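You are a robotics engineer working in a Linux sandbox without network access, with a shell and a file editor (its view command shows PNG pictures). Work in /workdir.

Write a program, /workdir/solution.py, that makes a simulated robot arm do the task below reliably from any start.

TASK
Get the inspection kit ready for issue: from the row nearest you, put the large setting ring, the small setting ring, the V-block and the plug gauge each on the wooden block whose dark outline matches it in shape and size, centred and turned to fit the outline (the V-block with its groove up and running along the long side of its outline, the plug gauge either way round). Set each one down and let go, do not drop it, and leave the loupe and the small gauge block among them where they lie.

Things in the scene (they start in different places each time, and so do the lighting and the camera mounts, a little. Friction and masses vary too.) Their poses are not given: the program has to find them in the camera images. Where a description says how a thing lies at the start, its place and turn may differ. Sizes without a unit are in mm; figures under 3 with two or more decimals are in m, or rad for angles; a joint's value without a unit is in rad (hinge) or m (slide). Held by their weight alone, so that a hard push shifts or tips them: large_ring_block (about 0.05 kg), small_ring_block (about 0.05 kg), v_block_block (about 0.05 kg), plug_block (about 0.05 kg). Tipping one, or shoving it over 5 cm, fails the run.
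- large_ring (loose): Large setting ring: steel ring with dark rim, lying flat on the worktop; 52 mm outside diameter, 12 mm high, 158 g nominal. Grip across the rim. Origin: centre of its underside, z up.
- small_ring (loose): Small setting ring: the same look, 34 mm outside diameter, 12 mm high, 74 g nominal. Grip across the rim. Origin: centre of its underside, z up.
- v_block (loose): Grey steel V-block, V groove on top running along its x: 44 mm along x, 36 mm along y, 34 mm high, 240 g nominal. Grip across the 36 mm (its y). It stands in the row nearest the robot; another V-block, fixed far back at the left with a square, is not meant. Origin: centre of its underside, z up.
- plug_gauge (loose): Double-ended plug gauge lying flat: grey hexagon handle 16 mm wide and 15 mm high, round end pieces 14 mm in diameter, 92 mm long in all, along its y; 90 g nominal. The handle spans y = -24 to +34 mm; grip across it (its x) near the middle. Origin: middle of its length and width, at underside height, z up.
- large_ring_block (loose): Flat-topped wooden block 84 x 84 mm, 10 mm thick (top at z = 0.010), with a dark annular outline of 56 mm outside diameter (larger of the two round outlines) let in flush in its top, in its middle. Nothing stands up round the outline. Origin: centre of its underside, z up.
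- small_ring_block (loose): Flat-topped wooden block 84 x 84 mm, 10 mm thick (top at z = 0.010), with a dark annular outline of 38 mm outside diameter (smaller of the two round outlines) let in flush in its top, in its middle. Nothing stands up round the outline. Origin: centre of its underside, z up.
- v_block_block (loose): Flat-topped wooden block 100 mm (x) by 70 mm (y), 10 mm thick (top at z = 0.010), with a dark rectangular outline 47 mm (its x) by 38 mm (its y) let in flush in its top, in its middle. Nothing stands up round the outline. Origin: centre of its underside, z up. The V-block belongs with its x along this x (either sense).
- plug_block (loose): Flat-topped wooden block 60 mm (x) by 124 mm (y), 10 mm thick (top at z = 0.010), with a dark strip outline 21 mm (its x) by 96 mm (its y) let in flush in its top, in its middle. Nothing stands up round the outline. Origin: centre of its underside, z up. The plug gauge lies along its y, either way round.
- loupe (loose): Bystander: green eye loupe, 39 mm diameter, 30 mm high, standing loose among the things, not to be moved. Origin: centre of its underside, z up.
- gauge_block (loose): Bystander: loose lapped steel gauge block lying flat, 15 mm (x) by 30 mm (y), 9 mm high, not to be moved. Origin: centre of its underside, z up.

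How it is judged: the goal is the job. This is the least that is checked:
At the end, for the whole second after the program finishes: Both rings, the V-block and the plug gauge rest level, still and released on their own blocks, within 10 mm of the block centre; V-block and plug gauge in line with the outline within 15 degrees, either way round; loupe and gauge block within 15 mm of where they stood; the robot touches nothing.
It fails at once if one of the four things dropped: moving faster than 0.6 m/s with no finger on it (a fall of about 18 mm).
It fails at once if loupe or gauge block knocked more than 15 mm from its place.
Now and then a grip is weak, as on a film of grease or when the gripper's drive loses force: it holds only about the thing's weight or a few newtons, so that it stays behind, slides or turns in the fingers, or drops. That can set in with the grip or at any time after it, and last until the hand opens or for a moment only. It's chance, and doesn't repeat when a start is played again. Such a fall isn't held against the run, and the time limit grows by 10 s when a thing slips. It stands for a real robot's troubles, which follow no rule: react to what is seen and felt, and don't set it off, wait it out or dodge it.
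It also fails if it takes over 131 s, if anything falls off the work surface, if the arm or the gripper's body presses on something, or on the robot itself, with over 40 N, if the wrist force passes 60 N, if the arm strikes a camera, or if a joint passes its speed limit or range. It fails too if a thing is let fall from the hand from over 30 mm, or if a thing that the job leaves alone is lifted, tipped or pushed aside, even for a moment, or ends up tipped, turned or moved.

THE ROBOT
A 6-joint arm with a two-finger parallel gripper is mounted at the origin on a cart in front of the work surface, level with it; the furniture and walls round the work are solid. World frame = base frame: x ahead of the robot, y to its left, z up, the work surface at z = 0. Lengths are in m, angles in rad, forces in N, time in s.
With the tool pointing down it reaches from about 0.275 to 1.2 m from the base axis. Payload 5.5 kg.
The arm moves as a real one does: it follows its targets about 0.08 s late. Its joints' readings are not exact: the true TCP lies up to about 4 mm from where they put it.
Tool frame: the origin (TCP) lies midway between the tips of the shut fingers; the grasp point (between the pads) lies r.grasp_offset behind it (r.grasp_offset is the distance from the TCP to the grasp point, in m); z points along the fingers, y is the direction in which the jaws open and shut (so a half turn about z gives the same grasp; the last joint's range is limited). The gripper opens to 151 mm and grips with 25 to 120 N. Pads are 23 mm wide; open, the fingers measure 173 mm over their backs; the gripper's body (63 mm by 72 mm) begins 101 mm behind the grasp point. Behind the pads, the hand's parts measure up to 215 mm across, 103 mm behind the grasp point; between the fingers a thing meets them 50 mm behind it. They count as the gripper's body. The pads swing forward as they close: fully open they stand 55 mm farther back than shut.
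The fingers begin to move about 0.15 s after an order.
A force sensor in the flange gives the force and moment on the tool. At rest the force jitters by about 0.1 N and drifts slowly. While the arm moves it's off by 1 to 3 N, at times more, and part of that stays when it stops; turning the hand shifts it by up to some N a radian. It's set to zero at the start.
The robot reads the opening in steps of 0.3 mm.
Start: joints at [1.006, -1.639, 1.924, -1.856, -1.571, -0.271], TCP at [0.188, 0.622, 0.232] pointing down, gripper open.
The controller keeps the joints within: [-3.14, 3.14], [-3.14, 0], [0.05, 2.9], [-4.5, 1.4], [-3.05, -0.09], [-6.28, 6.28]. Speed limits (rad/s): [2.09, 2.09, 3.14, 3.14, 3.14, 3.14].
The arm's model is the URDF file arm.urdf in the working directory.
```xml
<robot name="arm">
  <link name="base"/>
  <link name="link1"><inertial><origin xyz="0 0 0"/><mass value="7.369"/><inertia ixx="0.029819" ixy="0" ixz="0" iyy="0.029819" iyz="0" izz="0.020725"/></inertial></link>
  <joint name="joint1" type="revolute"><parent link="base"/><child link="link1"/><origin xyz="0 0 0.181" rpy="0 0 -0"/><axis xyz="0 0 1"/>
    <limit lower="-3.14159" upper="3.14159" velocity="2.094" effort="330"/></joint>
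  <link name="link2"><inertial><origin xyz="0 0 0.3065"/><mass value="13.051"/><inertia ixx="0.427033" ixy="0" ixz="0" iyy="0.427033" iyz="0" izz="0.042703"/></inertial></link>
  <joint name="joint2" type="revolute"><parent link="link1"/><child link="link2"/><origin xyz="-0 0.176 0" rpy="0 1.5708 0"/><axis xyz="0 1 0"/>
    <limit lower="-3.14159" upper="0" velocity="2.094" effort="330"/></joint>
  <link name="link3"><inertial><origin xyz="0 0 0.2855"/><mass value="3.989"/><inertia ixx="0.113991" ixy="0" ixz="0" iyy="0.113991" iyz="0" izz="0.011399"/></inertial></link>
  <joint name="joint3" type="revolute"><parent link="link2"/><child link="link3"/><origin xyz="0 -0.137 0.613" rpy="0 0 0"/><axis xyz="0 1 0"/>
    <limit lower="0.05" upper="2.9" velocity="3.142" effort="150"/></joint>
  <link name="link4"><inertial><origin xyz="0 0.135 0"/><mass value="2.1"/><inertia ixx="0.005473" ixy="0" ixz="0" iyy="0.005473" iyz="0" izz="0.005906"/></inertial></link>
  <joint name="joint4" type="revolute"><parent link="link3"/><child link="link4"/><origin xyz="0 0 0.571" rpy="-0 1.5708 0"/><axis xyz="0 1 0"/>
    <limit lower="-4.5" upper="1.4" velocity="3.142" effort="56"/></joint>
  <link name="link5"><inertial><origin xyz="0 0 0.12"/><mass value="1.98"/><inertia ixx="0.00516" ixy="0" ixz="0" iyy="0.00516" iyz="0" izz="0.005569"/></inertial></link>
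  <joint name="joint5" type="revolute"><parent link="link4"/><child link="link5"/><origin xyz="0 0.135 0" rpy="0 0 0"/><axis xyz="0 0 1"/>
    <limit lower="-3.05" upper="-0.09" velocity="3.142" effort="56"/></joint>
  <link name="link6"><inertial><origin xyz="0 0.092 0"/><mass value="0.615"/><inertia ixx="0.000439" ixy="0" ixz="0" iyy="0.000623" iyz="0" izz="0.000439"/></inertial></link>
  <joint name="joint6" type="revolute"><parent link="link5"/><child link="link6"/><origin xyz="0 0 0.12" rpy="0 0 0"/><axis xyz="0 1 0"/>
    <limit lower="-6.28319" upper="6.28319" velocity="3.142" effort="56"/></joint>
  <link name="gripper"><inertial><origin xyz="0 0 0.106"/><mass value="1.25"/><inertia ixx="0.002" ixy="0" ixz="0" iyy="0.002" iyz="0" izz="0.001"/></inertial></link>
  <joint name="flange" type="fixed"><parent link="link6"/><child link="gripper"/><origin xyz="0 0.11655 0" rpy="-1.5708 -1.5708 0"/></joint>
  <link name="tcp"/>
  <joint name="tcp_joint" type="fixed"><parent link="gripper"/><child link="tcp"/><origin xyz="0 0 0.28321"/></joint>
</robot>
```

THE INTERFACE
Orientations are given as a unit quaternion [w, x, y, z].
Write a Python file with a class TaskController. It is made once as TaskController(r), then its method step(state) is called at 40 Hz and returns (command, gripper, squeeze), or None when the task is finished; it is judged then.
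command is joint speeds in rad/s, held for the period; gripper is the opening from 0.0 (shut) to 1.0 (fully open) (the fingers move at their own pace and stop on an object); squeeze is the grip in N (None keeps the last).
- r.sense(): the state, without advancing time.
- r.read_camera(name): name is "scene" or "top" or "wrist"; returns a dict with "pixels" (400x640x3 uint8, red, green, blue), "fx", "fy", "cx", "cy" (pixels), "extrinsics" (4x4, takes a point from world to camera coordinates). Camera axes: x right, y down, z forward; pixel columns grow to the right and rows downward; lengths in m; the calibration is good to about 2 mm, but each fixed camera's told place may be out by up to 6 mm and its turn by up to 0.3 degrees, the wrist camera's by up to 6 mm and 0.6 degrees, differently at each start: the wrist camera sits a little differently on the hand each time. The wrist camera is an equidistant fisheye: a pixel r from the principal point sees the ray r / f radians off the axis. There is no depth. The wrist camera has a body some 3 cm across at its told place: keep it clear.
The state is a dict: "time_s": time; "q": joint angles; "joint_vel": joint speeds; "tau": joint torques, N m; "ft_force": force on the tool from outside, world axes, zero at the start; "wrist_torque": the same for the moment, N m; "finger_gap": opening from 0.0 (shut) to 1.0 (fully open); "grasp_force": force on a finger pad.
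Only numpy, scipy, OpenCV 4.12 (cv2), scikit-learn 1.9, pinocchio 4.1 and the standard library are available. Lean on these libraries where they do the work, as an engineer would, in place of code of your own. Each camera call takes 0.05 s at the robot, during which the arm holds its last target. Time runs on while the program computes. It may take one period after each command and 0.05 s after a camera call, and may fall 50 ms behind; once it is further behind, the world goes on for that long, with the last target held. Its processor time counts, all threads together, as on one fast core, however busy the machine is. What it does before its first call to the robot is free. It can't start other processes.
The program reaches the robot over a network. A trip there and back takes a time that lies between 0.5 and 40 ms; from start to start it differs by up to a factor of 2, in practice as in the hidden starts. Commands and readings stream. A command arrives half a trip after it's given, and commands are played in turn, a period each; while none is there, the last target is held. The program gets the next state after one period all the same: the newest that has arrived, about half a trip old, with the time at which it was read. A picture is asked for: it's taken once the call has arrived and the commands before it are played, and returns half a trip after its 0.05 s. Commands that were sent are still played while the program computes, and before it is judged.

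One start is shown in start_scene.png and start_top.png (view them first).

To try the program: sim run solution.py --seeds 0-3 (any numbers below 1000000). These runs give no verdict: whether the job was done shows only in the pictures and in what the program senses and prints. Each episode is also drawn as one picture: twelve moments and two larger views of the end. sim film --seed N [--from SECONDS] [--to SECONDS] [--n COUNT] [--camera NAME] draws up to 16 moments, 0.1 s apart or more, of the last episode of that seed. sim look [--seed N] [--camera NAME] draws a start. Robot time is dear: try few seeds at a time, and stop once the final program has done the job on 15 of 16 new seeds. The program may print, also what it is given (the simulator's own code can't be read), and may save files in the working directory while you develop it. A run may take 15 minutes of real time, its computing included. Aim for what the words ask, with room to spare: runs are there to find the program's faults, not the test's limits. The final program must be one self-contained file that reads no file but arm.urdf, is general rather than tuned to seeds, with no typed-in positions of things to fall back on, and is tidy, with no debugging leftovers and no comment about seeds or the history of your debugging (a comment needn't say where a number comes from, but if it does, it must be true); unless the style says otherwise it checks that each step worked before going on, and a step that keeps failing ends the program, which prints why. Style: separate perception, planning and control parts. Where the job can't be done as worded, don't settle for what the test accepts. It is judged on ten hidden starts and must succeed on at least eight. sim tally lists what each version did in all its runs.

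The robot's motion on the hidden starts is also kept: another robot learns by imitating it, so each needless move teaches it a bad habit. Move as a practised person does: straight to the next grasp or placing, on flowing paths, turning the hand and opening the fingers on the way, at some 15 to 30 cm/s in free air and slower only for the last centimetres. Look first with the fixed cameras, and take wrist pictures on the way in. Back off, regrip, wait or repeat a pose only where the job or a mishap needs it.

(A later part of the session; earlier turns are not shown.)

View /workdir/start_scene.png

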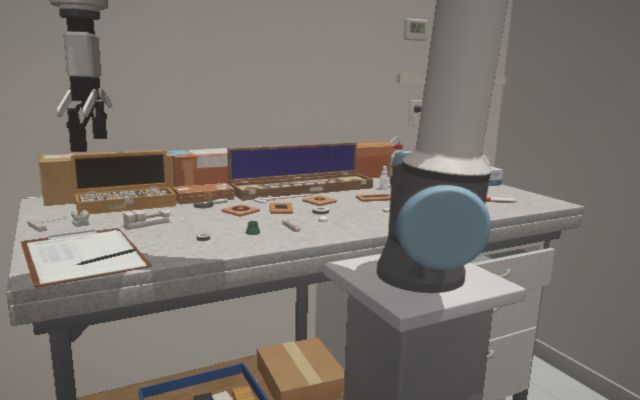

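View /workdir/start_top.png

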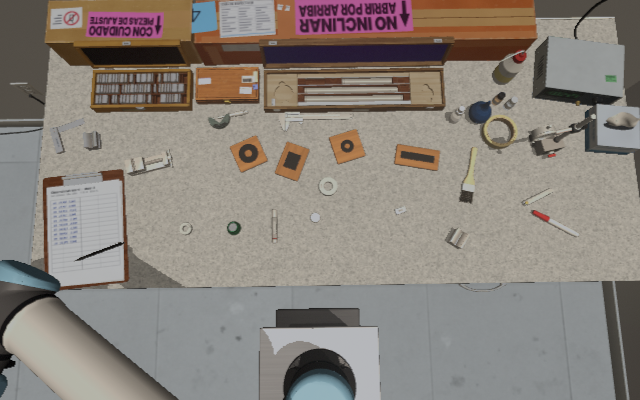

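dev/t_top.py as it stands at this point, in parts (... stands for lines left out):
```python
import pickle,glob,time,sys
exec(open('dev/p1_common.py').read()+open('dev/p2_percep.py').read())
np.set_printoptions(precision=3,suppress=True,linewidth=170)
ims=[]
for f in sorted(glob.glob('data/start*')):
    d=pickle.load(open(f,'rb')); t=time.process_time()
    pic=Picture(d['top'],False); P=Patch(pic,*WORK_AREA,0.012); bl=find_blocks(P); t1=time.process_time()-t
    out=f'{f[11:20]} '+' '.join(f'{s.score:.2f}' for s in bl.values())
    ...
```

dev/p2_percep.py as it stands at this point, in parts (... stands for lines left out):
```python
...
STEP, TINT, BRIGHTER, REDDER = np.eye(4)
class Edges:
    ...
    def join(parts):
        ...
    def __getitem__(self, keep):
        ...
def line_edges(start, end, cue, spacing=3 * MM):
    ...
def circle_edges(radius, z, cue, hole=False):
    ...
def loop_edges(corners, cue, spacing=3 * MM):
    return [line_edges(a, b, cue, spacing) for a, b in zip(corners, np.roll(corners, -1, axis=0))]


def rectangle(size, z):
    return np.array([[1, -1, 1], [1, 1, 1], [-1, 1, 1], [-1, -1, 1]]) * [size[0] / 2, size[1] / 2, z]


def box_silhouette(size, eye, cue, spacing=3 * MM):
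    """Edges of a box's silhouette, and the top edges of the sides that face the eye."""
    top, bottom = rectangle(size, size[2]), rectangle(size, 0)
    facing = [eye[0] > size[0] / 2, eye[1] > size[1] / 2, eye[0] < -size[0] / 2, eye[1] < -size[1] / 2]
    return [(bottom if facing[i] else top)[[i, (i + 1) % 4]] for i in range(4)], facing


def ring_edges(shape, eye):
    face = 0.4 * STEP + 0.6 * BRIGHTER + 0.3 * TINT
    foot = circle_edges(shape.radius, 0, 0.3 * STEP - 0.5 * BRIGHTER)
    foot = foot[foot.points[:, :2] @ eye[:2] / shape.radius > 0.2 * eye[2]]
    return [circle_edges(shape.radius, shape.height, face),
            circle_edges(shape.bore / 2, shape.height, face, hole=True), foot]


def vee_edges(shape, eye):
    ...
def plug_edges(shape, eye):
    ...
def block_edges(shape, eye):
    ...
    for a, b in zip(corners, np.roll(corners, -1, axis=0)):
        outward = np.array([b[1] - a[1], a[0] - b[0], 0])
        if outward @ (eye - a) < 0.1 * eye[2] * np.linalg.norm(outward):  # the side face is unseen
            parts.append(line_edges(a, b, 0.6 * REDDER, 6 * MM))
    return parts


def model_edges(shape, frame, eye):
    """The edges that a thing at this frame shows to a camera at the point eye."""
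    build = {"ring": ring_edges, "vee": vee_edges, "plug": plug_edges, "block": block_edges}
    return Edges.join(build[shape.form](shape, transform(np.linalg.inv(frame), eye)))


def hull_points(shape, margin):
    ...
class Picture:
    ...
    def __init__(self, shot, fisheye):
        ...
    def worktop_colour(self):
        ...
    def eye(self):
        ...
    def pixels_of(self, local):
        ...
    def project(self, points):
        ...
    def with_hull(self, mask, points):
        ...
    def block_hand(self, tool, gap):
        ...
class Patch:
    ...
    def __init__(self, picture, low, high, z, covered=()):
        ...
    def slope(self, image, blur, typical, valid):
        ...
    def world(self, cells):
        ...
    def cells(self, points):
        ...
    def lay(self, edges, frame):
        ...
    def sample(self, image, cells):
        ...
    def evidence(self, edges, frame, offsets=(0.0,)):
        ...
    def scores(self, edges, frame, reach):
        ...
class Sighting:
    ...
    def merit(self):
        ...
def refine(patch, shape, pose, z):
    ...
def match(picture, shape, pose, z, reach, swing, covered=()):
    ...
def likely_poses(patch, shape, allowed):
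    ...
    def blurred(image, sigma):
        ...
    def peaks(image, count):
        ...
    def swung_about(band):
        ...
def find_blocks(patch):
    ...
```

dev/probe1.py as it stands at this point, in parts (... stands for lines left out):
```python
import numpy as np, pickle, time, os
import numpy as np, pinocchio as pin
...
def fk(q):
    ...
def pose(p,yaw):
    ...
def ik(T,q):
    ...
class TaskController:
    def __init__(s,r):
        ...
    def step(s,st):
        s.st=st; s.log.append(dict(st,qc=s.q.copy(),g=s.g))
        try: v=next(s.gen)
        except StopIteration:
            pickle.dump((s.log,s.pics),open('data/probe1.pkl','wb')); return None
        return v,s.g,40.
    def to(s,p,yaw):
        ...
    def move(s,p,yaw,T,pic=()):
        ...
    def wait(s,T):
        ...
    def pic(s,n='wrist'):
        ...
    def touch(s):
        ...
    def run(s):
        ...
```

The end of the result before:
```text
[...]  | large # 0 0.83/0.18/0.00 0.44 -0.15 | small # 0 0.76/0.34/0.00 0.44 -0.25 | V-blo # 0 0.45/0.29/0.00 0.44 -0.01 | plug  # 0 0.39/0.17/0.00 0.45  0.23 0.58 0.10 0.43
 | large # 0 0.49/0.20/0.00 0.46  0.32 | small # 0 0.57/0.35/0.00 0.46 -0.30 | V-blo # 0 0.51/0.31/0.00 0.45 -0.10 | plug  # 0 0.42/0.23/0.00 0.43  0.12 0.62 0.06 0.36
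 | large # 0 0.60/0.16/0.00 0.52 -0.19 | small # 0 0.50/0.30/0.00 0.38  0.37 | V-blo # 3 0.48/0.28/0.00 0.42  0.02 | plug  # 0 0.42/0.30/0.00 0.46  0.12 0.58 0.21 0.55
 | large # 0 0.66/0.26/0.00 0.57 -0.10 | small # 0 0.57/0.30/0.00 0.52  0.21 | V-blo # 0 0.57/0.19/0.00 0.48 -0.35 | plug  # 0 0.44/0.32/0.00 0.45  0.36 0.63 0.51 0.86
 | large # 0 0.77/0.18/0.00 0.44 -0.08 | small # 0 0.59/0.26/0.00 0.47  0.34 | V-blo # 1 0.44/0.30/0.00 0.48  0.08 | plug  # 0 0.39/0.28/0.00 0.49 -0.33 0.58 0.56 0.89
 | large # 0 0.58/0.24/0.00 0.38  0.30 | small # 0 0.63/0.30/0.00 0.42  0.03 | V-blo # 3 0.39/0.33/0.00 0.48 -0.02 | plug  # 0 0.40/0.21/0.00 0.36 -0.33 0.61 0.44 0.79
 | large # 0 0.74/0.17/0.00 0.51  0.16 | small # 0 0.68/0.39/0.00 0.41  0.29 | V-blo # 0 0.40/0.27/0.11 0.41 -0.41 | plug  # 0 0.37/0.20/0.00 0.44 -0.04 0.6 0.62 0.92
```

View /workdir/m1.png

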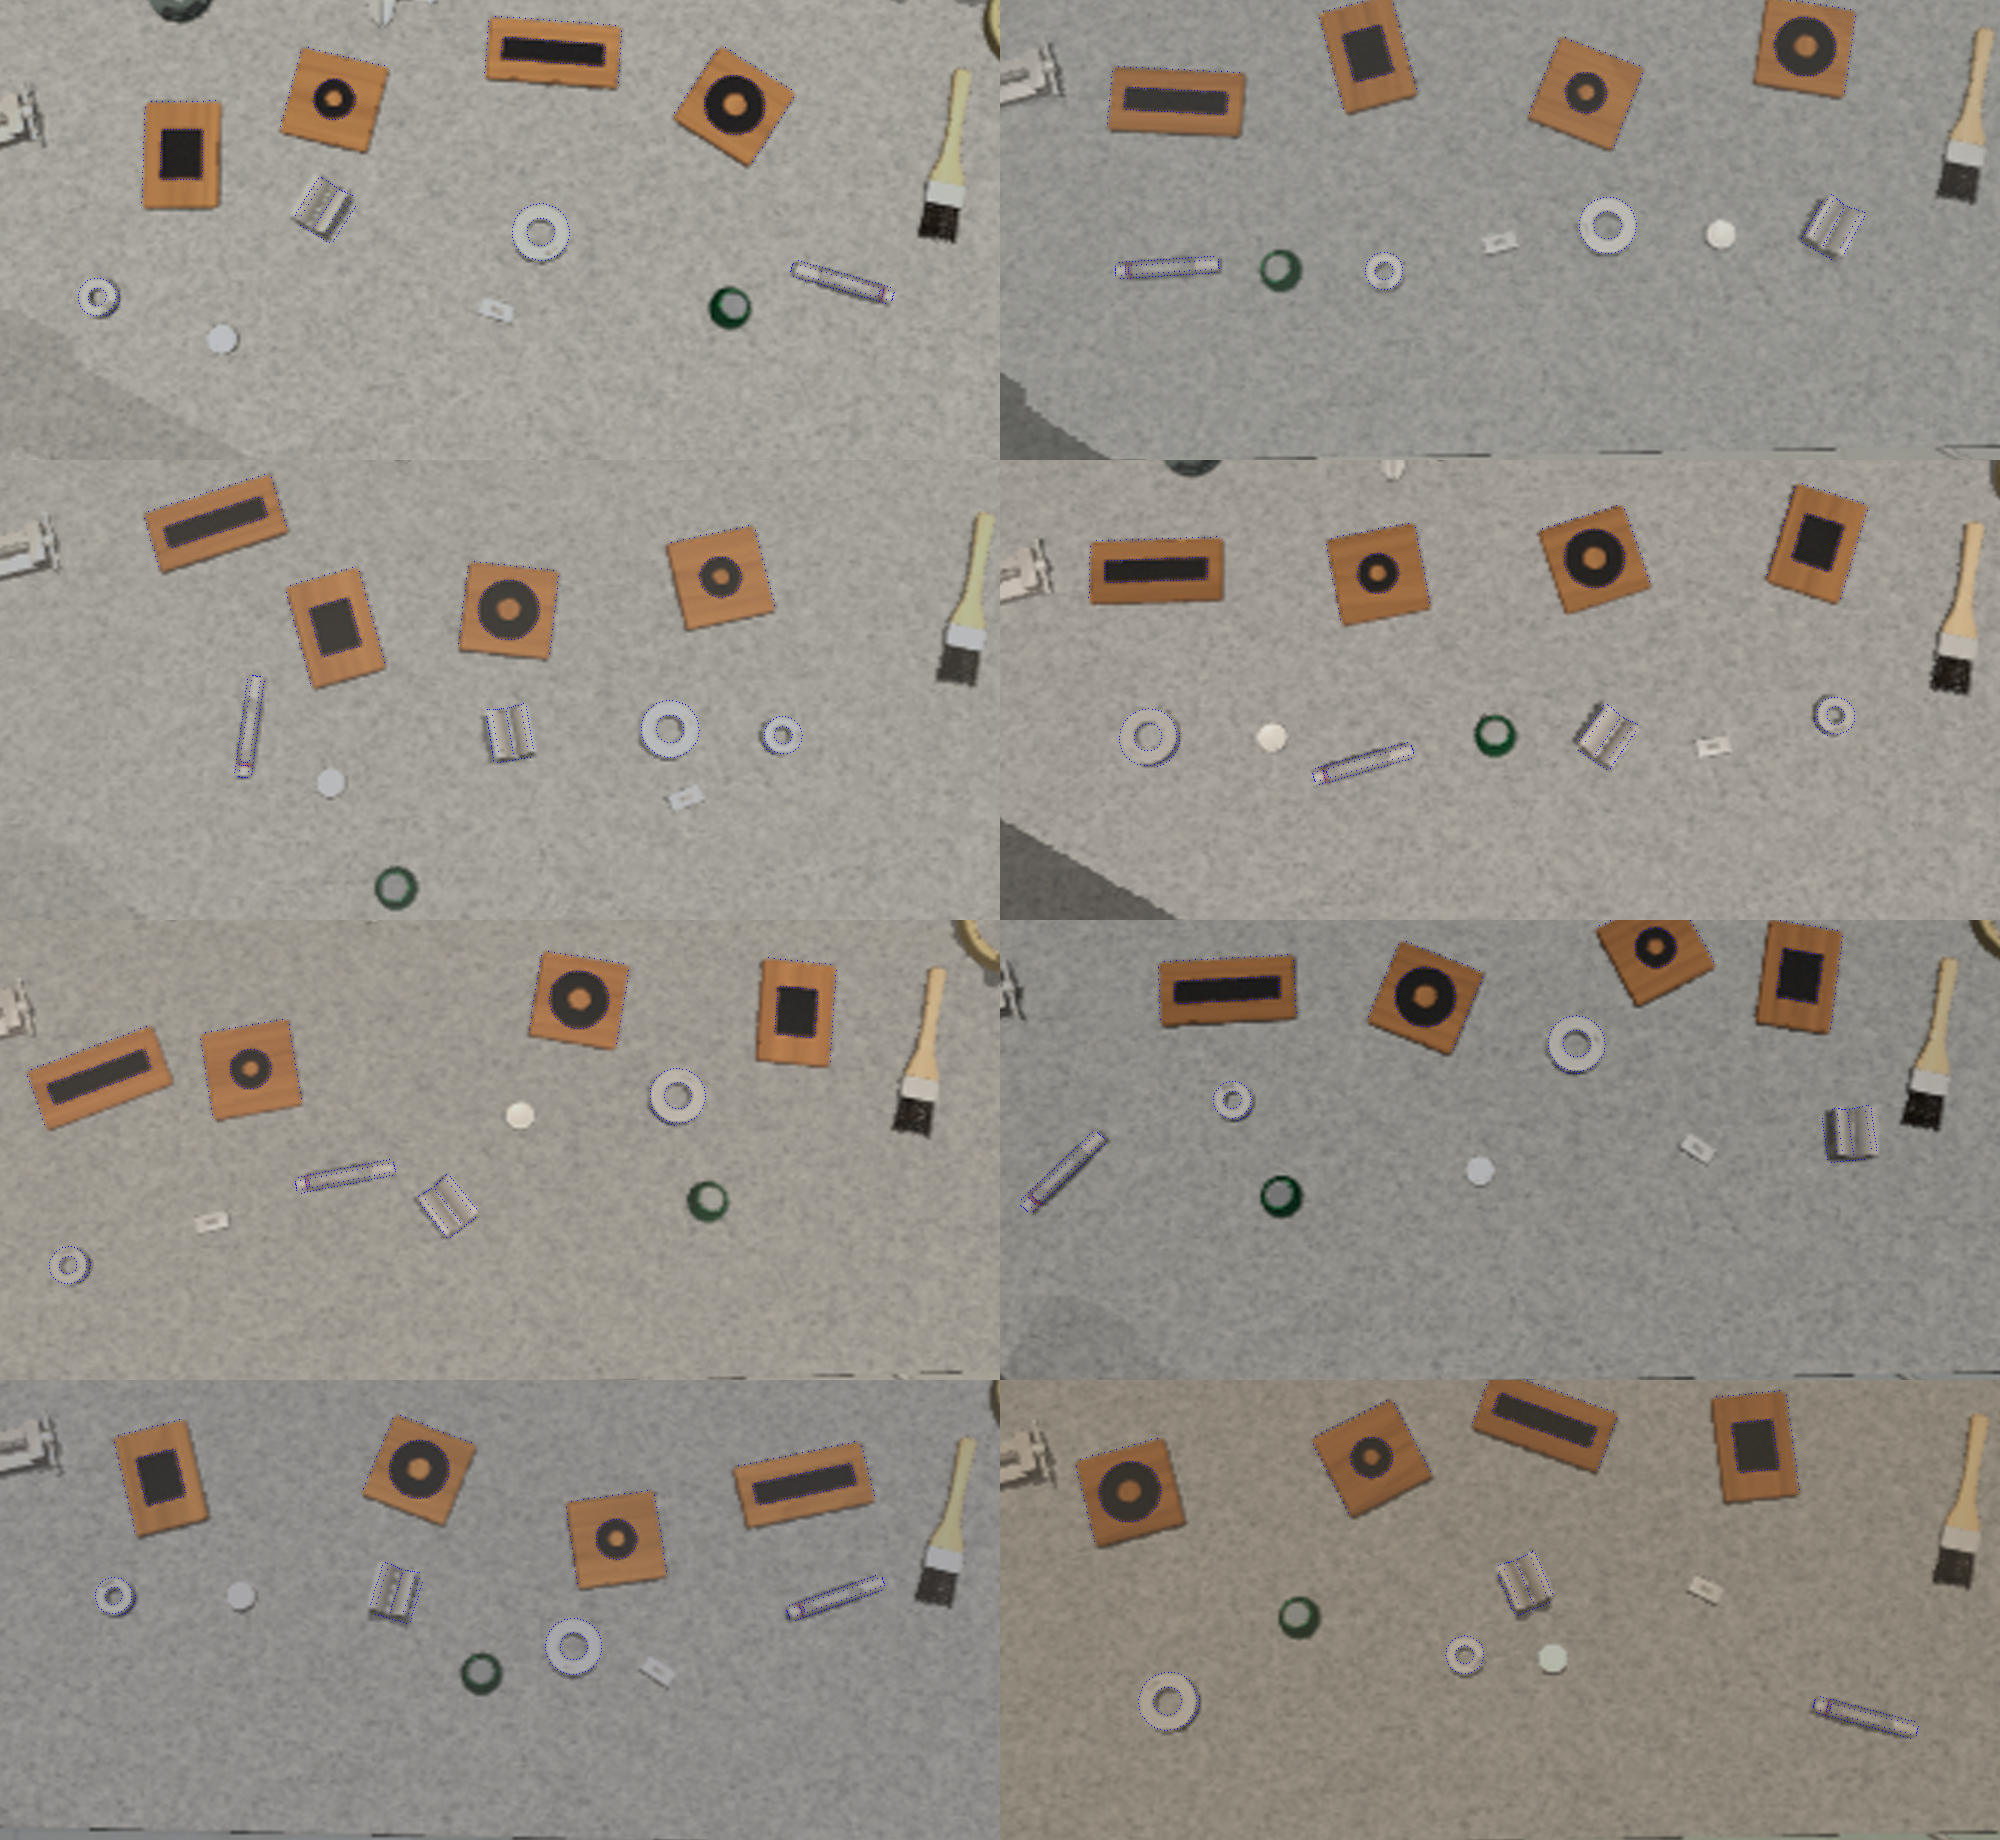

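```bash
cd /workdir; python3 - <<'E'
s=open('dev/p2_percep.py').read()
a=s.index("def box_silhouette"); b=s.index("def ring_edges")
s=s[:a]+s[b:]
s=s.replace('''def model_edges''','''def pad_edges(shape, eye):
    """The dark fingertips: x is along the jaws, y towards the camera, z = 0 at the tips."""
    half, y, parts = shape.grip_width / 2, PAD_HALF_WIDTH, []
    for side in (1, -1):
        x = side * half
        tip = sorted([(x + side * 4 * MM, y, 0), (x + side * 10 * MM, y, 0)], reverse=True)
        parts.append(line_edges(*tip, -BRIGHTER, 1 * MM))
        inner_face_seen = side * eye[0] < half
        inner = [(x, y - 2 * MM, 0), (x, -y, 0) if inner_face_seen else (x, y, 0.025)]
        parts.append(line_edges(*inner[::side], -BRIGHTER, 2.5 * MM))
    return parts


def model_edges''').replace('"block": block_edges}','"block": block_edges,\n             "pads": pad_edges}')
open('dev/p2_percep.py','w').write(s)
E
cat > dev/p3_scene.py <<'E'
class Estimator:
    """Iterated Kalman filter over the poses of the things and the errors of cameras and joints."""

    TOP, WRIST, JOINTS = slice(0, 6), slice(6, 12), slice(12, 18)

    def __init__(self):
        self.slot = {shape: slice(18 + 3 * i, 21 + 3 * i) for i, shape in enumerate(BLOCKS + ITEMS)}
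        spread = np.r_[[4 * MM] * 3, [0.004] * 3, [4 * MM] * 3, [0.007] * 3, [0.002] * 6,
                       np.ones(3 * len(self.slot))]
        self.mean, self.cov = np.zeros(len(spread)), np.diag(spread ** 2)
        self.base = dict.fromkeys(self.slot, 0.0)  # height of each thing's underside

    def pose(self, shape):
        return self.mean[self.slot[shape]].copy()

    def frame(self, shape):
        return frame_of(self.pose(shape), self.base[shape])

    def restart(self, shape, pose, base=0.0, spread=0.02):
        """Forget where a thing was."""
        slot = self.slot[shape]
        self.mean[slot], self.base[shape] = pose, base
        self.cov[slot, :] = self.cov[:, slot] = 0
        self.cov[slot, slot] = np.diag([spread, spread, spread / shape.radius]) ** 2

    def true_tool(self, told, jacobian):
        return told @ pin.exp6(jacobian @ self.mean[self.JOINTS]).homogeneous

    def correct(self, picture):
        """Give a picture the camera's frame as now estimated."""
        if picture.fisheye:
            picture.tool = self.true_tool(picture.told_tool, picture.jacobian)
            mount = np.linalg.inv(picture.told_tool) @ picture.told
            picture.frame = picture.tool @ mount @ pin.exp6(self.mean[self.WRIST]).homogeneous
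        else:
            picture.frame = picture.told @ pin.exp6(self.mean[self.TOP]).homogeneous

    def linearise(self, picture, sighting):
        """Misses of a sighting's edges in pixels, and how the state moves those edges."""
        on_hand = sighting.shape.form == "pads"
        if on_hand:
            behind = [0, 0, tip_setback(sighting.shape.grip_width)]
            points = transform(picture.tool, sighting.points[:, [1, 0, 2]] * [1, 1, -1] - behind)
        else:
            points = transform(self.frame(sighting.shape), sighting.points)
        to_camera = np.linalg.inv(picture.frame)
        local = transform(to_camera, points)
        pixels = picture.pixels_of(local)
        slopes = (picture.pixels_of(local[:, None] + 1e-5 * np.eye(3)) - pixels[:, None]) / 1e-5
        pull = np.einsum("nij,nj->ni", slopes, sighting.normals)
        by_camera = -np.c_[pull, np.cross(local, pull)]
        rows = np.zeros((len(points), len(self.mean)))
        rows[:, self.WRIST if picture.fisheye else self.TOP] = by_camera
        if not on_hand:
            if picture.fisheye:
                rows[:, self.JOINTS] = by_camera @ pin.SE3(to_camera @ picture.tool).action @ picture.jacobian
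            pull, arm = pull @ to_camera[:3, :2], points[:, :2] - self.pose(sighting.shape)[:2]
            turning = (arm[:, 0] * pull[:, 1] - arm[:, 1] * pull[:, 0]) * (sighting.shape.form != "ring")
            rows[:, self.slot[sighting.shape]] = np.c_[pull, turning]
        return np.einsum("ni,ni->n", sighting.pixels - pixels, sighting.normals), rows

    def update(self, picture, sightings):
        if not sightings:
            return
        # The errors along one thing's edges hang together, so each sighting has a fixed total weight.
        total = {"block": 100.0, "pads": 30.0, "ring": 25.0, "vee": 8.0, "plug": 15.0}
        weights = np.concatenate([total[s.shape.form] * s.in_view * s.weights / s.weights.sum() for s in sightings])
        prior, certainty = self.mean.copy(), np.linalg.inv(self.cov)
        for _ in range(2):
            misses, rows = (np.concatenate(a) for a in zip(*(self.linearise(picture, s) for s in sightings)))
            cov = np.linalg.inv(certainty + rows.T * weights @ rows)
            self.mean += cov @ (rows.T @ (weights * misses) + certainty @ (prior - self.mean))
            self.correct(picture)
        self.cov = (cov + cov.T) / 2


E
cat > dev/t_wrist.py <<'E'
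import pickle,glob,time,sys
exec(open('dev/p1_common.py').read()+open('dev/p2_percep.py').read()+open('dev/p3_scene.py').read())
np.set_printoptions(precision=2,suppress=True,linewidth=170)
log,pics=pickle.load(open('data/probe1.pkl','rb')); arm=Arm(); E=Estimator(); PADS=int(sys.argv[1])
pic=Picture(pics[0],False); P=Patch(pic,*WORK_AREA,0.012); S=list(find_blocks(P).values())
for sh in ITEMS:
    S.append(max([match(pic,sh,p,0,.012,.3) for p in likely_poses(P,sh,lambda p:(p[:,0]<.56)&(p[:,0]>.28))],key=lambda s:s.merit))
for s in S: E.restart(s.shape,s.pose)
E.update(pic,S)
X=np.linalg.inv(arm.forward(log[0]['q']))@np.linalg.inv(pics[1]['extrinsics'])
ims=[]
for k,c in enumerate(pics[2:13]):
    t=time.process_time()
    p=Picture(c,True); p.told_tool=p.told@np.linalg.inv(X); p.jacobian=arm.jacobian(c['st']['q']); E.correct(p)
    gap=c['st']['finger_gap']*MAX_GAP; h=hand_pose(p.tool)
    pads=match(p,Shape('pads','pads',(gap+.026,.05,0),grip_width=gap),h[[0,1,3]],h[2]+tip_setback(gap),.012,0)
    print(k,'pads',round(pads.score,2),transform(np.linalg.inv(p.tool),np.r_[pads.pose[:2],h[2]])*1e3,round(pads.pose[2]-h[3],3),time.process_time()-t)
    S=[pads] if gap>.02 else []
    if PADS: E.update(p,S)
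    p.block_hand(p.tool,gap)
    for grp in (BLOCKS,ITEMS):
      T=[]
      for sh in grp:
        if np.linalg.norm(E.pose(sh)[:2]-p.eye[:2])>.3: continue
        t=time.process_time()
        s=match(p,sh,E.pose(sh),0,.02 if k==0 else .006,.1)
        print('   ',sh.name,f'{s.score:.2f} {s.in_view:.2f}',(s.pose-E.pose(sh))*[1e3,1e3,57],f'{time.process_time()-t:.3f}')
        if s.score>.3 and s.in_view>.6: T.append(s)
      E.update(p,T); S+=T
    im=cv2.resize(p.rgb[...,::-1],None,fx=2,fy=2,interpolation=cv2.INTER_CUBIC)
    m=cv2.resize(p.blocked,None,fx=2,fy=2)>0; im[m,1]+=40
    for s in S:
        r,_=E.linearise(p,s); w=s.weights/s.weights.sum(); print('      res',s.shape.name,round(w@r,2),round(np.sqrt(w@r**2),2), r[::2] if s is pads else '')
        for u,w in zip(s.pixels,s.weights):
            if w>.05: cv2.circle(im,(int(u[0]*2+1),int(u[1]*2+1)),1,(255,0,0),-1)
    ims.append(im[100:700,200:1100]); print('  state',E.mean[:18]*1e3)
print(np.sqrt(np.diag(E.cov))*1e3)
print('tcp err',(p.tool-p.told_tool)[:3,3]*1e3)
cv2.imwrite('m.png',np.vstack([np.hstack(ims[i:i+2]) for i in (3,5,7)]))
E
python3 dev/t_wrist.py 0
```

View /workdir/m.png

```text
0 pads 0.97 [-4.34 -5.4  -0.  ] 0.007 0.030021542000000068
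      res pads -4.86 5.89 [-4.92 -5.01 -5.2   6.55  6.39  6.28  6.15 -5.7  -5.72 -5.61 -6.96 -6.89 -7.11 -7.17]
  state [ 0.01 -0.13 -6.32  1.65  0.17 -0.05  0.    0.    0.    0.    0.    0.    0.    0.    0.    0.    0.    0.  ]
1 pads 0.96 [-4.27 -5.58 -0.  ] 0.004 0.029564829999999986
    plug gauge's block 0.55 1.00 [-2.19 -5.7   0.02] 0.047
    large ring 0.00 0.00 [-6. -6.  0.] 0.017
    V-block 0.25 0.91 [-5.78 -4.9   1.12] 0.031
      res pads -3.58 4.32 [-2.76 -2.87 -2.83  5.47  5.69  5.32  5.4  -3.45 -3.3  -3.27 -5.78 -5.77 -5.8  -5.93]
      res plug gauge's block -0.07 0.16 
  state [ 0.6   0.3  -6.16  1.08  1.04 -0.3   0.68 -1.34  0.08  1.52  0.35 -0.75  0.08  0.05 -0.09 -0.1   0.13 -0.06]
2 pads 0.96 [-2.55 -4.01 -0.  ] 0.007 0.03004128000000028
    small ring's block 0.81 1.00 [ -1.38 -11.9   -0.66] 0.046
    plug gauge's block 0.61 1.00 [-1.18 -6.42 -0.01] 0.064
    large ring 0.65 0.51 [-0.87 -0.6   0.  ] 0.030
    V-block 0.47 0.29 [ 3.19 -4.35 -0.89] 0.033
      res pads 0.85 2.2 [ 0.71  0.75  0.62  3.67  3.33  3.57  3.56  0.09  0.29  0.28 -3.57 -3.51 -3.67 -3.7 ]
      res small ring's block -0.07 0.33 
      res plug gauge's block -0.0 0.2 
  state [ 3.97  0.57 -7.98  0.54  4.1   2.56  2.14 -4.49  0.41 -0.75 -0.54  2.58  1.51 -0.04 -0.5  -0.35  2.52  0.26]
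3 pads 0.98 [ 0.4  -2.99 -0.  ] 0.002 0.006675716000000165
    small ring's block 0.83 0.96 [ 0.2  -0.61  3.35] 0.012
    plug gauge's block 0.85 0.72 [-0.13 -1.51 -0.01] 0.017
    large ring 0.59 1.00 [-1.24  0.62  0.  ] 0.006
    V-block 0.51 0.90 [ 2.69 -3.2  -0.03] 0.011
      res pads -0.08 2.62 [ 0.28  0.48  0.46  3.41  3.48  3.2   3.35  0.47  0.47  0.43 -3.94 -3.75 -3.94 -3.95]
      res small ring's block -0.18 0.29 
      res plug gauge's block -0.01 0.14 
      res large ring -0.1 0.31 
      res V-block -0.07 0.48 
  state [ 4.22  0.46 -7.94  0.73  4.9   2.61  2.17 -4.83 -0.1  -2.72  0.07  4.45  1.62 -0.05 -0.38 -0.23  2.63  0.38]
4 pads 0.98 [ 0.34 -2.93 -0.  ] -0.001 0.007417348000000157
    small ring's block 0.81 1.00 [0.18 0.64 1.46] 0.015
    plug gauge's block 0.82 0.60 [0.04 0.47 0.03] 0.024
    large ring 0.59 1.00 [-0.36  0.38  0.  ] 0.006
    V-block 0.50 0.62 [ 0.53 -0.2   0.21] 0.013
      res pads -0.41 2.01 [ 0.01  0.06  0.03  2.52  2.54  2.49  2.4   0.27  0.27  0.22 -3.39 -3.26 -3.36 -3.36]
      res small ring's block -0.17 0.28 
      res large ring -0.03 0.31 
      res V-block 0.02 0.34 
  state [ 3.94  0.35 -8.39  1.09  4.35  3.56  2.14 -3.58 -0.93  1.8   2.85  4.97  1.8   0.08  0.13 -0.37  3.46  0.38]
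5 pads 0.97 [ 0.11 -2.17  0.01] 0.004 0.0070712059999999965
    small ring's block 0.85 0.94 [-0.03  2.44 -1.59] 0.015
    V-block's block 0.88 1.00 [-0.66  1.33  0.11] 0.014
    plug gauge's block 0.87 1.00 [ 0.62  2.4  -0.13] 0.019
    large ring 0.80 0.34 [0.33 0.11 0.  ] 0.006
    V-block 0.48 1.00 [0.03 0.44 0.7 ] 0.010
      res pads 0.63 0.98 [ 1.33  1.3   1.37 -0.29 -0.31 -0.38 -0.28  0.97  0.89  0.92 -0.53 -0.61 -0.74 -0.6 ]
      res small ring's block -0.22 0.31 
      res V-block's block -0.11 0.22 
      res plug gauge's block 0.01 0.18 
      res V-block -0.05 0.32 
  state [  3.78  -0.23 -10.02   1.96   3.71   4.81   4.16  -3.8   -1.24   4.11   3.2    4.28   1.94  -0.06   0.1   -0.51   3.81   0.32]
6 pads 0.91 [ 0.95 -0.24  0.  ] 0.0 0.007376876000000365
    large ring's block 0.85 1.00 [0.73 0.96 0.13] 0.015
    small ring's block 0.82 1.00 [1.06 1.36 2.29] 0.014
    V-block's block 0.83 0.94 [0.96 1.97 0.12] 0.017
    small ring 0.59 1.00 [0.03 0.96 0.  ] 0.005
    V-block 0.56 0.99 [ 0.16 -0.44  0.1 ] 0.011
    plug gauge 0.00 0.00 [-6.  -6.  -6.5] 0.014
      res pads 1.39 1.67 [ 2.18  2.21  2.17 -1.18 -0.5  -0.92 -1.    1.49  1.77  1.66  0.17  0.46  0.36  0.19]
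      res large ring's block -0.15 0.27 
      res small ring's block -0.07 0.21 
      res V-block's block -0.12 0.21 
      res small ring -0.02 0.26 
      res V-block 0.02 0.29 
  state [ 3.05 -1.1  -8.34  3.72  4.08  2.36  5.07 -4.91  0.44  1.82  0.39 -0.24  1.03  0.73 -2.44 -2.46  4.24  0.02]
7 pads 0.98 [1.17 0.33 0.01] 0.004 0.006858181999999768
    large ring's block 0.85 1.00 [ 0.45 -0.01  0.03] 0.016
    small ring's block 0.00 0.00 [-6.   -6.    1.43] 0.015
    V-block's block 0.85 1.00 [ 0.35  0.34 -0.08] 0.020
    large ring 0.61 0.70 [ 0.39 -1.11  0.  ] 0.007
    small ring 0.59 0.96 [-0.28  0.19  0.  ] 0.006
    V-block 0.00 0.00 [-6.   -6.   -6.21] 0.011
    plug gauge 0.39 0.86 [0.34 1.05 0.3 ] 0.016
      res pads 0.18 0.63 [ 1.35  1.07  1.06 -0.14 -0.41 -0.43 -0.49 -0.6   0.42  0.43  0.56 -0.13 -0.12 -0.15 -0.23]
      res large ring's block -0.18 0.27 
      res V-block's block -0.13 0.21 
      res large ring 0.15 0.41 
      res small ring -0.04 0.24 
      res plug gauge 0.05 0.32 
  state [ 2.98 -0.91 -7.55  3.81  4.28  2.32  4.97 -4.05  0.03  3.47  0.07 -0.61  0.98  2.98 -3.39 -2.04  3.51  0.05]
8 pads 0.98 [ 0.72 -0.01  0.  ] 0.001 0.006097027000000033
    large ring's block 0.80 1.00 [-0.33  0.73 -2.8 ] 0.018
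    small ring's block 0.00 0.00 [-6.   -6.   -5.07] 0.015
    V-block's block 0.85 0.47 [-0.41  0.55 -0.01] 0.019
    small ring 0.63 0.90 [-0.39  0.3   0.  ] 0.005
    V-block 0.00 0.00 [-6.   -6.   -3.83] 0.008
    plug gauge 0.41 1.00 [ 0.42 -0.62  0.23] 0.016
      res pads 0.19 0.44 [ 0.86  0.77  0.68  0.35  0.18  0.1  -0.02 -0.11  0.43  0.41  0.39 -0.28 -0.34 -0.3  -0.34]
      res large ring's block -0.19 0.31 
      res small ring -0.06 0.31 
      res plug gauge -0.0 0.39 
  state [ 3.15 -0.76 -5.66  3.44  3.76  1.31  4.49 -4.03  0.38  2.53  1.31 -1.51  0.67  2.63 -3.1  -0.97  4.59 -0.08]
9 pads 0.53 [ -0.39 -10.67  -0.05] 0.051 0.006892831999999682
    large ring's block 0.78 1.00 [-0.06  0.03 -2.4 ] 0.018
    V-block's block 0.80 0.10 [-0.4   0.32 -0.92] 0.018
    small ring 0.60 1.00 [-0.57  0.06  0.  ] 0.006
    plug gauge 0.50 0.48 [ 0.44 -1.31 -0.44] 0.020
      res large ring's block -0.16 0.24 
      res small ring 0.02 0.33 
  state [ 3.1  -0.67 -5.62  3.46  3.76  1.33  4.43 -3.95  0.27  2.62  1.53 -1.41  0.67  3.02 -3.29 -0.67  4.69 -0.08]
10 pads 0.53 [ -0.29 -10.79  -0.05] 0.035 0.00599756600000001
    large ring's block 0.77 1.00 [ 0.2  -0.03  5.3 ] 0.015
    V-block's block 0.89 0.06 [-2.09  0.07 -0.06] 0.014
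    small ring 0.59 1.00 [-0.29  0.02  0.  ] 0.005
    plug gauge 0.50 0.47 [ 0.5  -1.38 -0.94] 0.018
      res large ring's block -0.25 0.41 
      res small ring -0.03 0.28 
  state [ 3.11 -0.65 -5.52  3.43  3.75  1.36  4.42 -3.89  0.28  2.71  1.58 -1.35  0.68  3.1  -3.35 -0.5   4.67 -0.08]
[   3.01    3.17    1.48    2.35    2.2     1.9     0.38    0.38    0.58    1.08    1.13    1.93    1.76    1.32    0.91    1.26    0.54    1.92    0.6     1.11    8.45
    0.49    1.05    6.74    0.43    1.      4.62    0.78    1.01    3.05    0.51    0.74  769.23    0.54    0.87 1176.47    0.6     0.96   17.69    0.44    0.8     9.92]
tcp err [ 2.88 -0.78  0.76]
```

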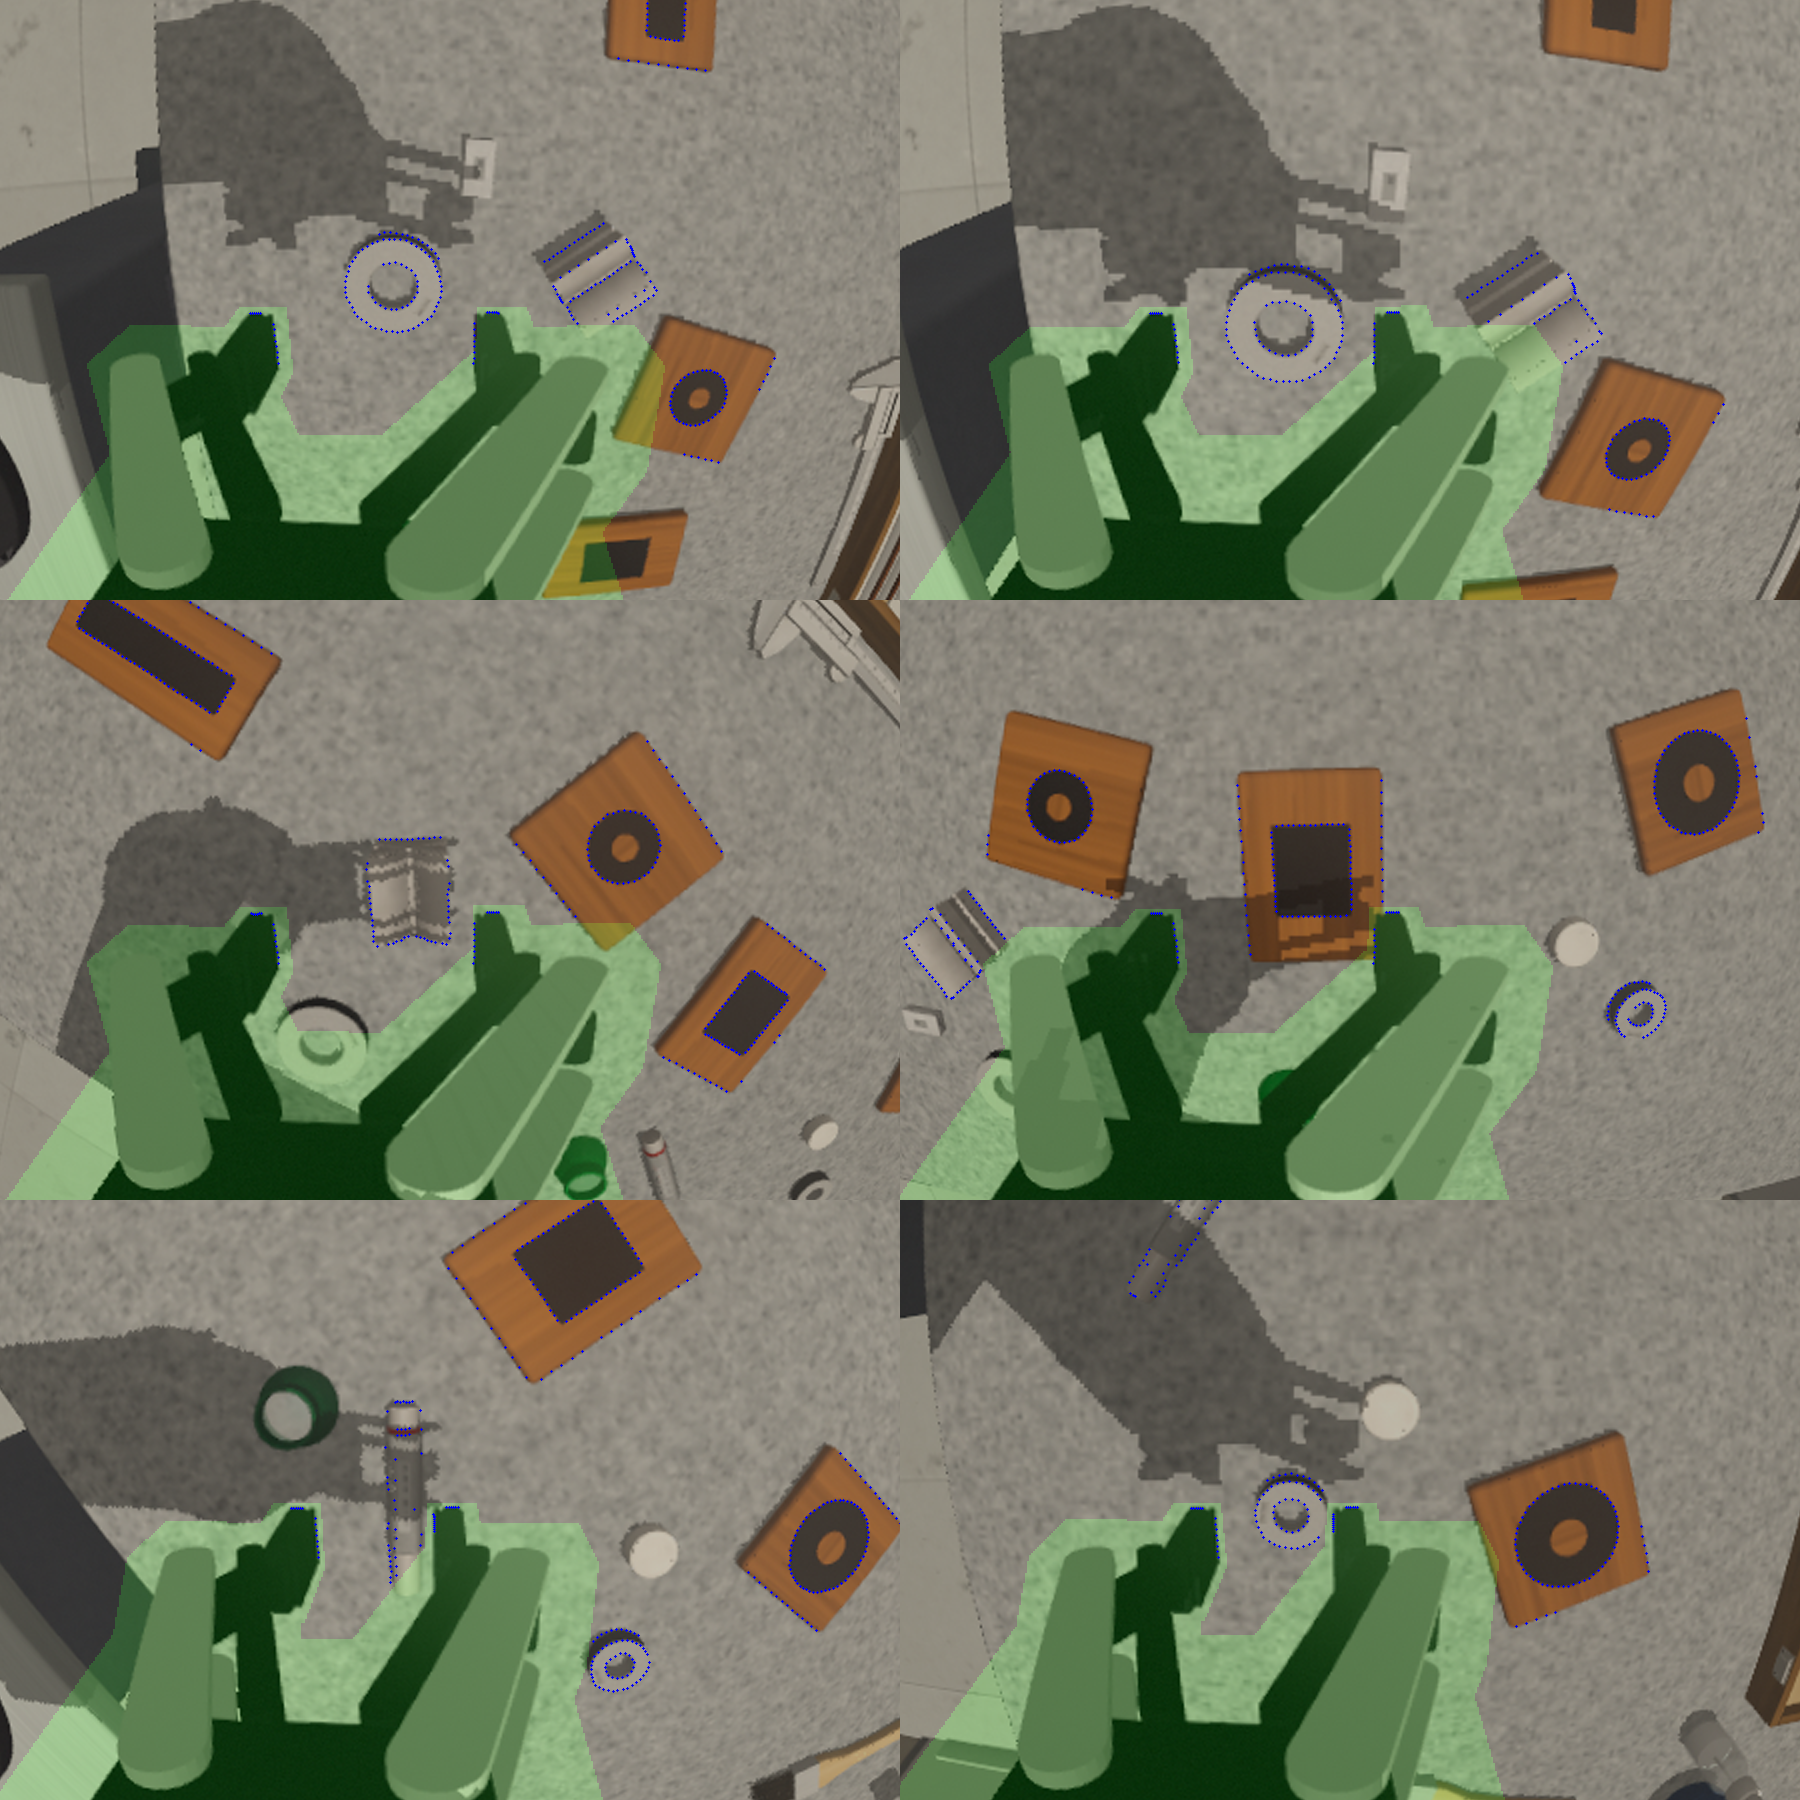

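```bash
cd /workdir; python3 - <<'E'
s=open('dev/p3_scene.py').read()
s=s.replace("slice(12, 18)\n","slice(12, 18)\n    BLEED = 18  # by how many pixels a wooden edge seems shifted, in the top and the wrist camera\n").replace("slice(18 + 3 * i, 21 + 3 * i)","slice(20 + 3 * i, 23 + 3 * i)").replace("[0.002] * 6,","[0.002] * 6, [0.3] * 2,")
s=s.replace('''        return np.einsum("ni,ni->n", sighting.pixels - pixels, sighting.normals), rows''','''        misses = np.einsum("ni,ni->n", sighting.pixels - pixels, sighting.normals)
        if sighting.shape.form == "block":
            rows[:, self.BLEED + picture.fisheye] = 1
            misses -= self.mean[self.BLEED + picture.fisheye]
        return misses, rows''')
open('dev/p3_scene.py','w').write(s)
E
sed -i "s/print('  state',E.mean\[:18\]\*1e3)/print('  state',E.mean[:20]*1e3,'tcp',(p.tool-p.told_tool)[:3,3]*1e3)/; s/if k==0 else/if k<2 else/" dev/t_wrist.py; python3 dev/t_wrist.py 1 | grep -v "res [^p]"
```

```text
0 pads 0.97 [-4.34 -5.4  -0.  ] 0.007 0.06076297499999983
      res pads -0.01 0.11 [ 0.21  0.13 -0.05  0.09  0.   -0.04 -0.1  -0.11 -0.12 -0.   -0.1   0.03 -0.12 -0.12]
  state [ 0.01 -0.13 -6.1   1.58  0.17 -0.05  4.2  -3.38  0.83  2.37  3.23  4.74  0.    0.    0.    0.    0.    0.   19.54  0.  ] tcp [0. 0. 0.]
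1 pads 0.97 [0.07 0.03 0.  ] 0.0 0.027474803000000048
    plug gauge's block 0.87 1.00 [  2.5  -14.47  -0.22] 0.021
    large ring 0.00 0.00 [-20. -20.   0.] 0.006
      res pads -0.01 0.11 [ 0.11  0.14  0.1  -0.15  0.07 -0.23 -0.12 -0.06  0.03  0.03 -0.12 -0.02 -0.07 -0.06]
      res plug gauge's block -0.01 0.15 
  state [  3.82  -0.91  -4.55   2.55   5.69   1.01   3.94  -2.71   1.23   5.26   3.87   3.96   1.2    0.11  -0.05  -0.15   1.02  -0.47  22.4  -68.36] tcp [-0.49  0.79  0.  ]
2 pads 0.96 [ 0.04 -0.02  0.  ] -0.0 0.006131036999999839
    small ring's block 0.83 1.00 [-0.73  0.42  2.06] 0.011
    plug gauge's block 0.85 1.00 [-0.57  0.55 -0.03] 0.015
    large ring 0.66 0.45 [-1.    1.02  0.  ] 0.005
    V-block 0.48 0.42 [ 2.75 -3.06 -0.52] 0.008
      res pads -0.01 0.11 [-0.02  0.04  0.05 -0.08  0.36 -0.07 -0.01 -0.01  0.12 -0.   -0.09  0.01 -0.06 -0.23]
      res plug gauge's block 0.02 0.16 
  state [  3.65  -1.03  -4.92   2.63   5.12   2.44   4.63  -2.58   1.68   5.79   0.77   3.69   1.49   0.01  -1.39  -1.19   1.94  -0.56  21.29 -70.  ] tcp [0.91 1.48 1.04]
3 pads 0.98 [-0.02 -0.09 -0.  ] 0.0 0.005005696000000004
    small ring's block 0.82 0.97 [-0.24  0.36  2.36] 0.009
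    plug gauge's block 0.86 0.73 [-0.08  0.45 -0.02] 0.014
    large ring 0.59 1.00 [-1.03  0.26  0.  ] 0.005
    V-block 0.51 0.87 [ 2.46 -3.66  0.01] 0.009
      res pads -0.01 0.12 [ 0.11  0.1   0.08 -0.03  0.07 -0.05  0.12 -0.02 -0.02 -0.11 -0.15  0.01 -0.16 -0.19]
      res plug gauge's block 0.04 0.15 
  state [  3.78  -1.13  -5.8    2.85   4.81   3.04   4.75  -2.23   1.83   7.29   0.29   3.59   1.55   0.03  -1.89  -1.75   2.2   -0.87  18.91 -77.31] tcp [1.65 1.47 1.41]
4 pads 0.98 [ 0.02 -0.08 -0.  ] 0.0 0.007532284000000278
    small ring's block 0.77 1.00 [-0.13  0.21  0.83] 0.016
    plug gauge's block 0.83 0.60 [0.05 0.15 0.05] 0.020
    large ring 0.59 1.00 [-0.27  0.06  0.  ] 0.006
    V-block 0.51 0.72 [ 0.53 -0.5   0.45] 0.013
      res pads -0.0 0.12 [ 0.26  0.1   0.09  0.01  0.06 -0.06  0.02  0.01  0.02 -0.06 -0.19  0.04 -0.09 -0.17]
  state [  3.91  -1.15  -6.31   2.98   4.71   3.33   4.85  -2.     1.81   8.27  -0.04   3.67   1.63  -0.33  -2.14  -1.64   2.19  -1.01  17.36 -92.7 ] tcp [1.97 1.49 1.6 ]
5 pads 0.98 [-0.01 -0.01 -0.  ] 0.003 0.007707283000000231
    small ring's block 0.83 0.94 [-0.74  0.9  -3.4 ] 0.017
    V-block's block 0.86 1.00 [-1.19  0.69  0.12] 0.016
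    plug gauge's block 0.87 1.00 [-0.59  1.24  0.06] 0.016
    large ring 0.82 0.33 [0.54 0.28 0.  ] 0.006
    V-block 0.47 1.00 [0.27 0.65 0.68] 0.011
      res pads -0.05 0.23 [ 0.27  0.34  0.37 -0.17 -0.32 -0.24 -0.28  0.01 -0.12 -0.03 -0.07 -0.3  -0.08 -0.23]
      res plug gauge's block 0.12 0.24 
  state [  3.38  -0.75  -4.74   2.55   4.28   3.77   4.4   -1.75   1.26   9.67   2.15   3.73   1.28   1.69  -2.17  -0.49   2.48  -1.53  21.75 -79.6 ] tcp [1.32 1.64 0.53]
6 pads 0.92 [0.1  0.07 0.  ] 0.0 0.006769900999999745
    large ring's block 0.83 1.00 [-0.02 -0.23  1.67] 0.013
    small ring's block 0.79 1.00 [ 0.44  0.17 -4.11] 0.013
    V-block's block 0.82 0.94 [0.32 0.47 0.12] 0.018
    small ring 0.59 1.00 [0.19 1.35 0.  ] 0.005
    V-block 0.56 0.96 [ 0.17 -0.52  0.11] 0.009
    plug gauge 0.00 0.00 [-6.   -6.   -6.47] 0.011
      res pads 0.03 0.2 [ 0.24  0.18  0.18 -0.59 -0.02 -0.4  -0.63  0.04  0.16  0.11 -0.13  0.1   0.19 -0.13]
  state [  2.97  -0.62  -4.64   3.09   4.35   2.61   4.78  -2.12   1.22   8.13   0.51   2.64   0.86   2.18  -2.84  -0.6    3.2   -3.08  20.69 -81.27] tcp [2.38 0.88 0.68]
7 pads 0.98 [-0.14  0.09 -0.  ] 0.002 0.005040184000000281
    large ring's block 0.82 1.00 [ 0.02  0.09 -2.36] 0.011
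    small ring's block 0.00 0.00 [-5.   -6.    1.44] 0.011
    V-block's block 0.84 1.00 [ 0.04 -0.24 -0.14] 0.020
    large ring 0.62 0.70 [-0.32 -0.39  0.  ] 0.006
    small ring 0.58 0.96 [-0.28  0.37  0.  ] 0.005
    V-block 0.00 0.00 [-6.   -6.   -6.22] 0.011
    plug gauge 0.39 0.84 [0.14 0.88 0.31] 0.013
      res pads -0.16 0.21 [ 0.21 -0.02 -0.06 -0.01 -0.27 -0.31 -0.33 -0.38 -0.36 -0.38 -0.25 -0.12 -0.12 -0.13 -0.2 ]
      res plug gauge 0.04 0.32 
  state [  2.96  -0.5   -5.     3.27   4.36   2.73   4.69  -2.08   1.01   8.45   0.86   2.72   0.83   2.59  -3.21  -0.27   3.23  -3.05  19.83 -92.81] tcp [2.44 0.21 1.04]
8 pads 0.98 [-0.08 -0.04 -0.  ] -0.003 0.006009735000000127
    large ring's block 0.79 1.00 [ 0.08  0.53 -2.5 ] 0.016
    small ring's block 0.00 0.00 [-6.   -6.   -5.07] 0.012
    V-block's block 0.85 0.47 [ 0.18  0.34 -0.01] 0.015
    small ring 0.61 0.95 [-0.11 -0.16  0.  ] 0.004
    V-block 0.00 0.00 [-6.   -6.   -3.84] 0.007
    plug gauge 0.40 1.00 [ 0.99 -0.89  0.39] 0.012
      res pads -0.12 0.16 [ 0.02 -0.12 -0.16  0.19 -0.02 -0.1  -0.21 -0.3  -0.03  0.01 -0.05 -0.2  -0.23 -0.14 -0.19]
      res plug gauge -0.01 0.51 
  state [  3.32  -0.71  -4.46   3.12   3.86   1.81   4.7   -2.32   1.09   7.49   0.66   2.28   0.72   2.35  -3.14  -0.09   3.93  -3.59  21.31 -86.48] tcp [ 2.68 -0.05  0.77]
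9 pads 0.53 [ -0.55 -10.48  -0.04] 0.046 0.004736568999999857
    large ring's block 0.77 1.00 [-0.13 -0.19 -2.51] 0.014
    V-block's block 0.81 0.08 [-1.62 -0.03 -0.12] 0.015
    small ring 0.59 1.00 [-0.65 -0.32  0.  ] 0.005
    plug gauge 0.50 0.48 [ 0.5  -1.26 -0.34] 0.016
  state [  3.15  -0.61  -4.48   3.12   3.89   1.64   4.7   -2.45   0.95   6.95   0.71   2.19   0.69   2.22  -2.87  -0.15   4.19  -3.71  21.27 -87.37] tcp [ 2.54 -0.55  0.8 ]
10 pads 0.52 [ -0.38 -10.74  -0.04] 0.013 0.006730512999999938
    large ring's block 0.77 1.00 [ 0.08 -0.08  5.73] 0.017
    V-block's block 0.69 0.08 [ 0.03 -0.43  1.47] 0.015
    small ring 0.59 1.00 [-0.32 -0.22  0.  ] 0.006
    plug gauge 0.50 0.47 [ 0.41 -1.43 -0.02] 0.015
  state [   3.12   -0.62   -4.63    3.14    3.89    1.6     4.68   -2.5     0.88    6.79    0.8     2.17    0.65    2.28   -2.87   -0.18    4.33   -3.74   20.8  -102.46] tcp [ 2.58 -0.54  0.77]
[   3.      3.17    1.42    2.35    2.2     1.88    0.23    0.25    0.29    1.02    0.82    1.21    1.75    0.91    0.83    1.      0.5     1.32   49.48   25.83    0.53
    1.1     8.96    0.4     1.05    7.28    0.33    0.99    4.78    0.73    0.98    3.04    0.44    0.73  769.23    0.48    0.87 1176.47    0.54    0.95   17.59    0.37
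    0.8    10.33]
tcp err [ 2.58 -0.54  0.77]
```

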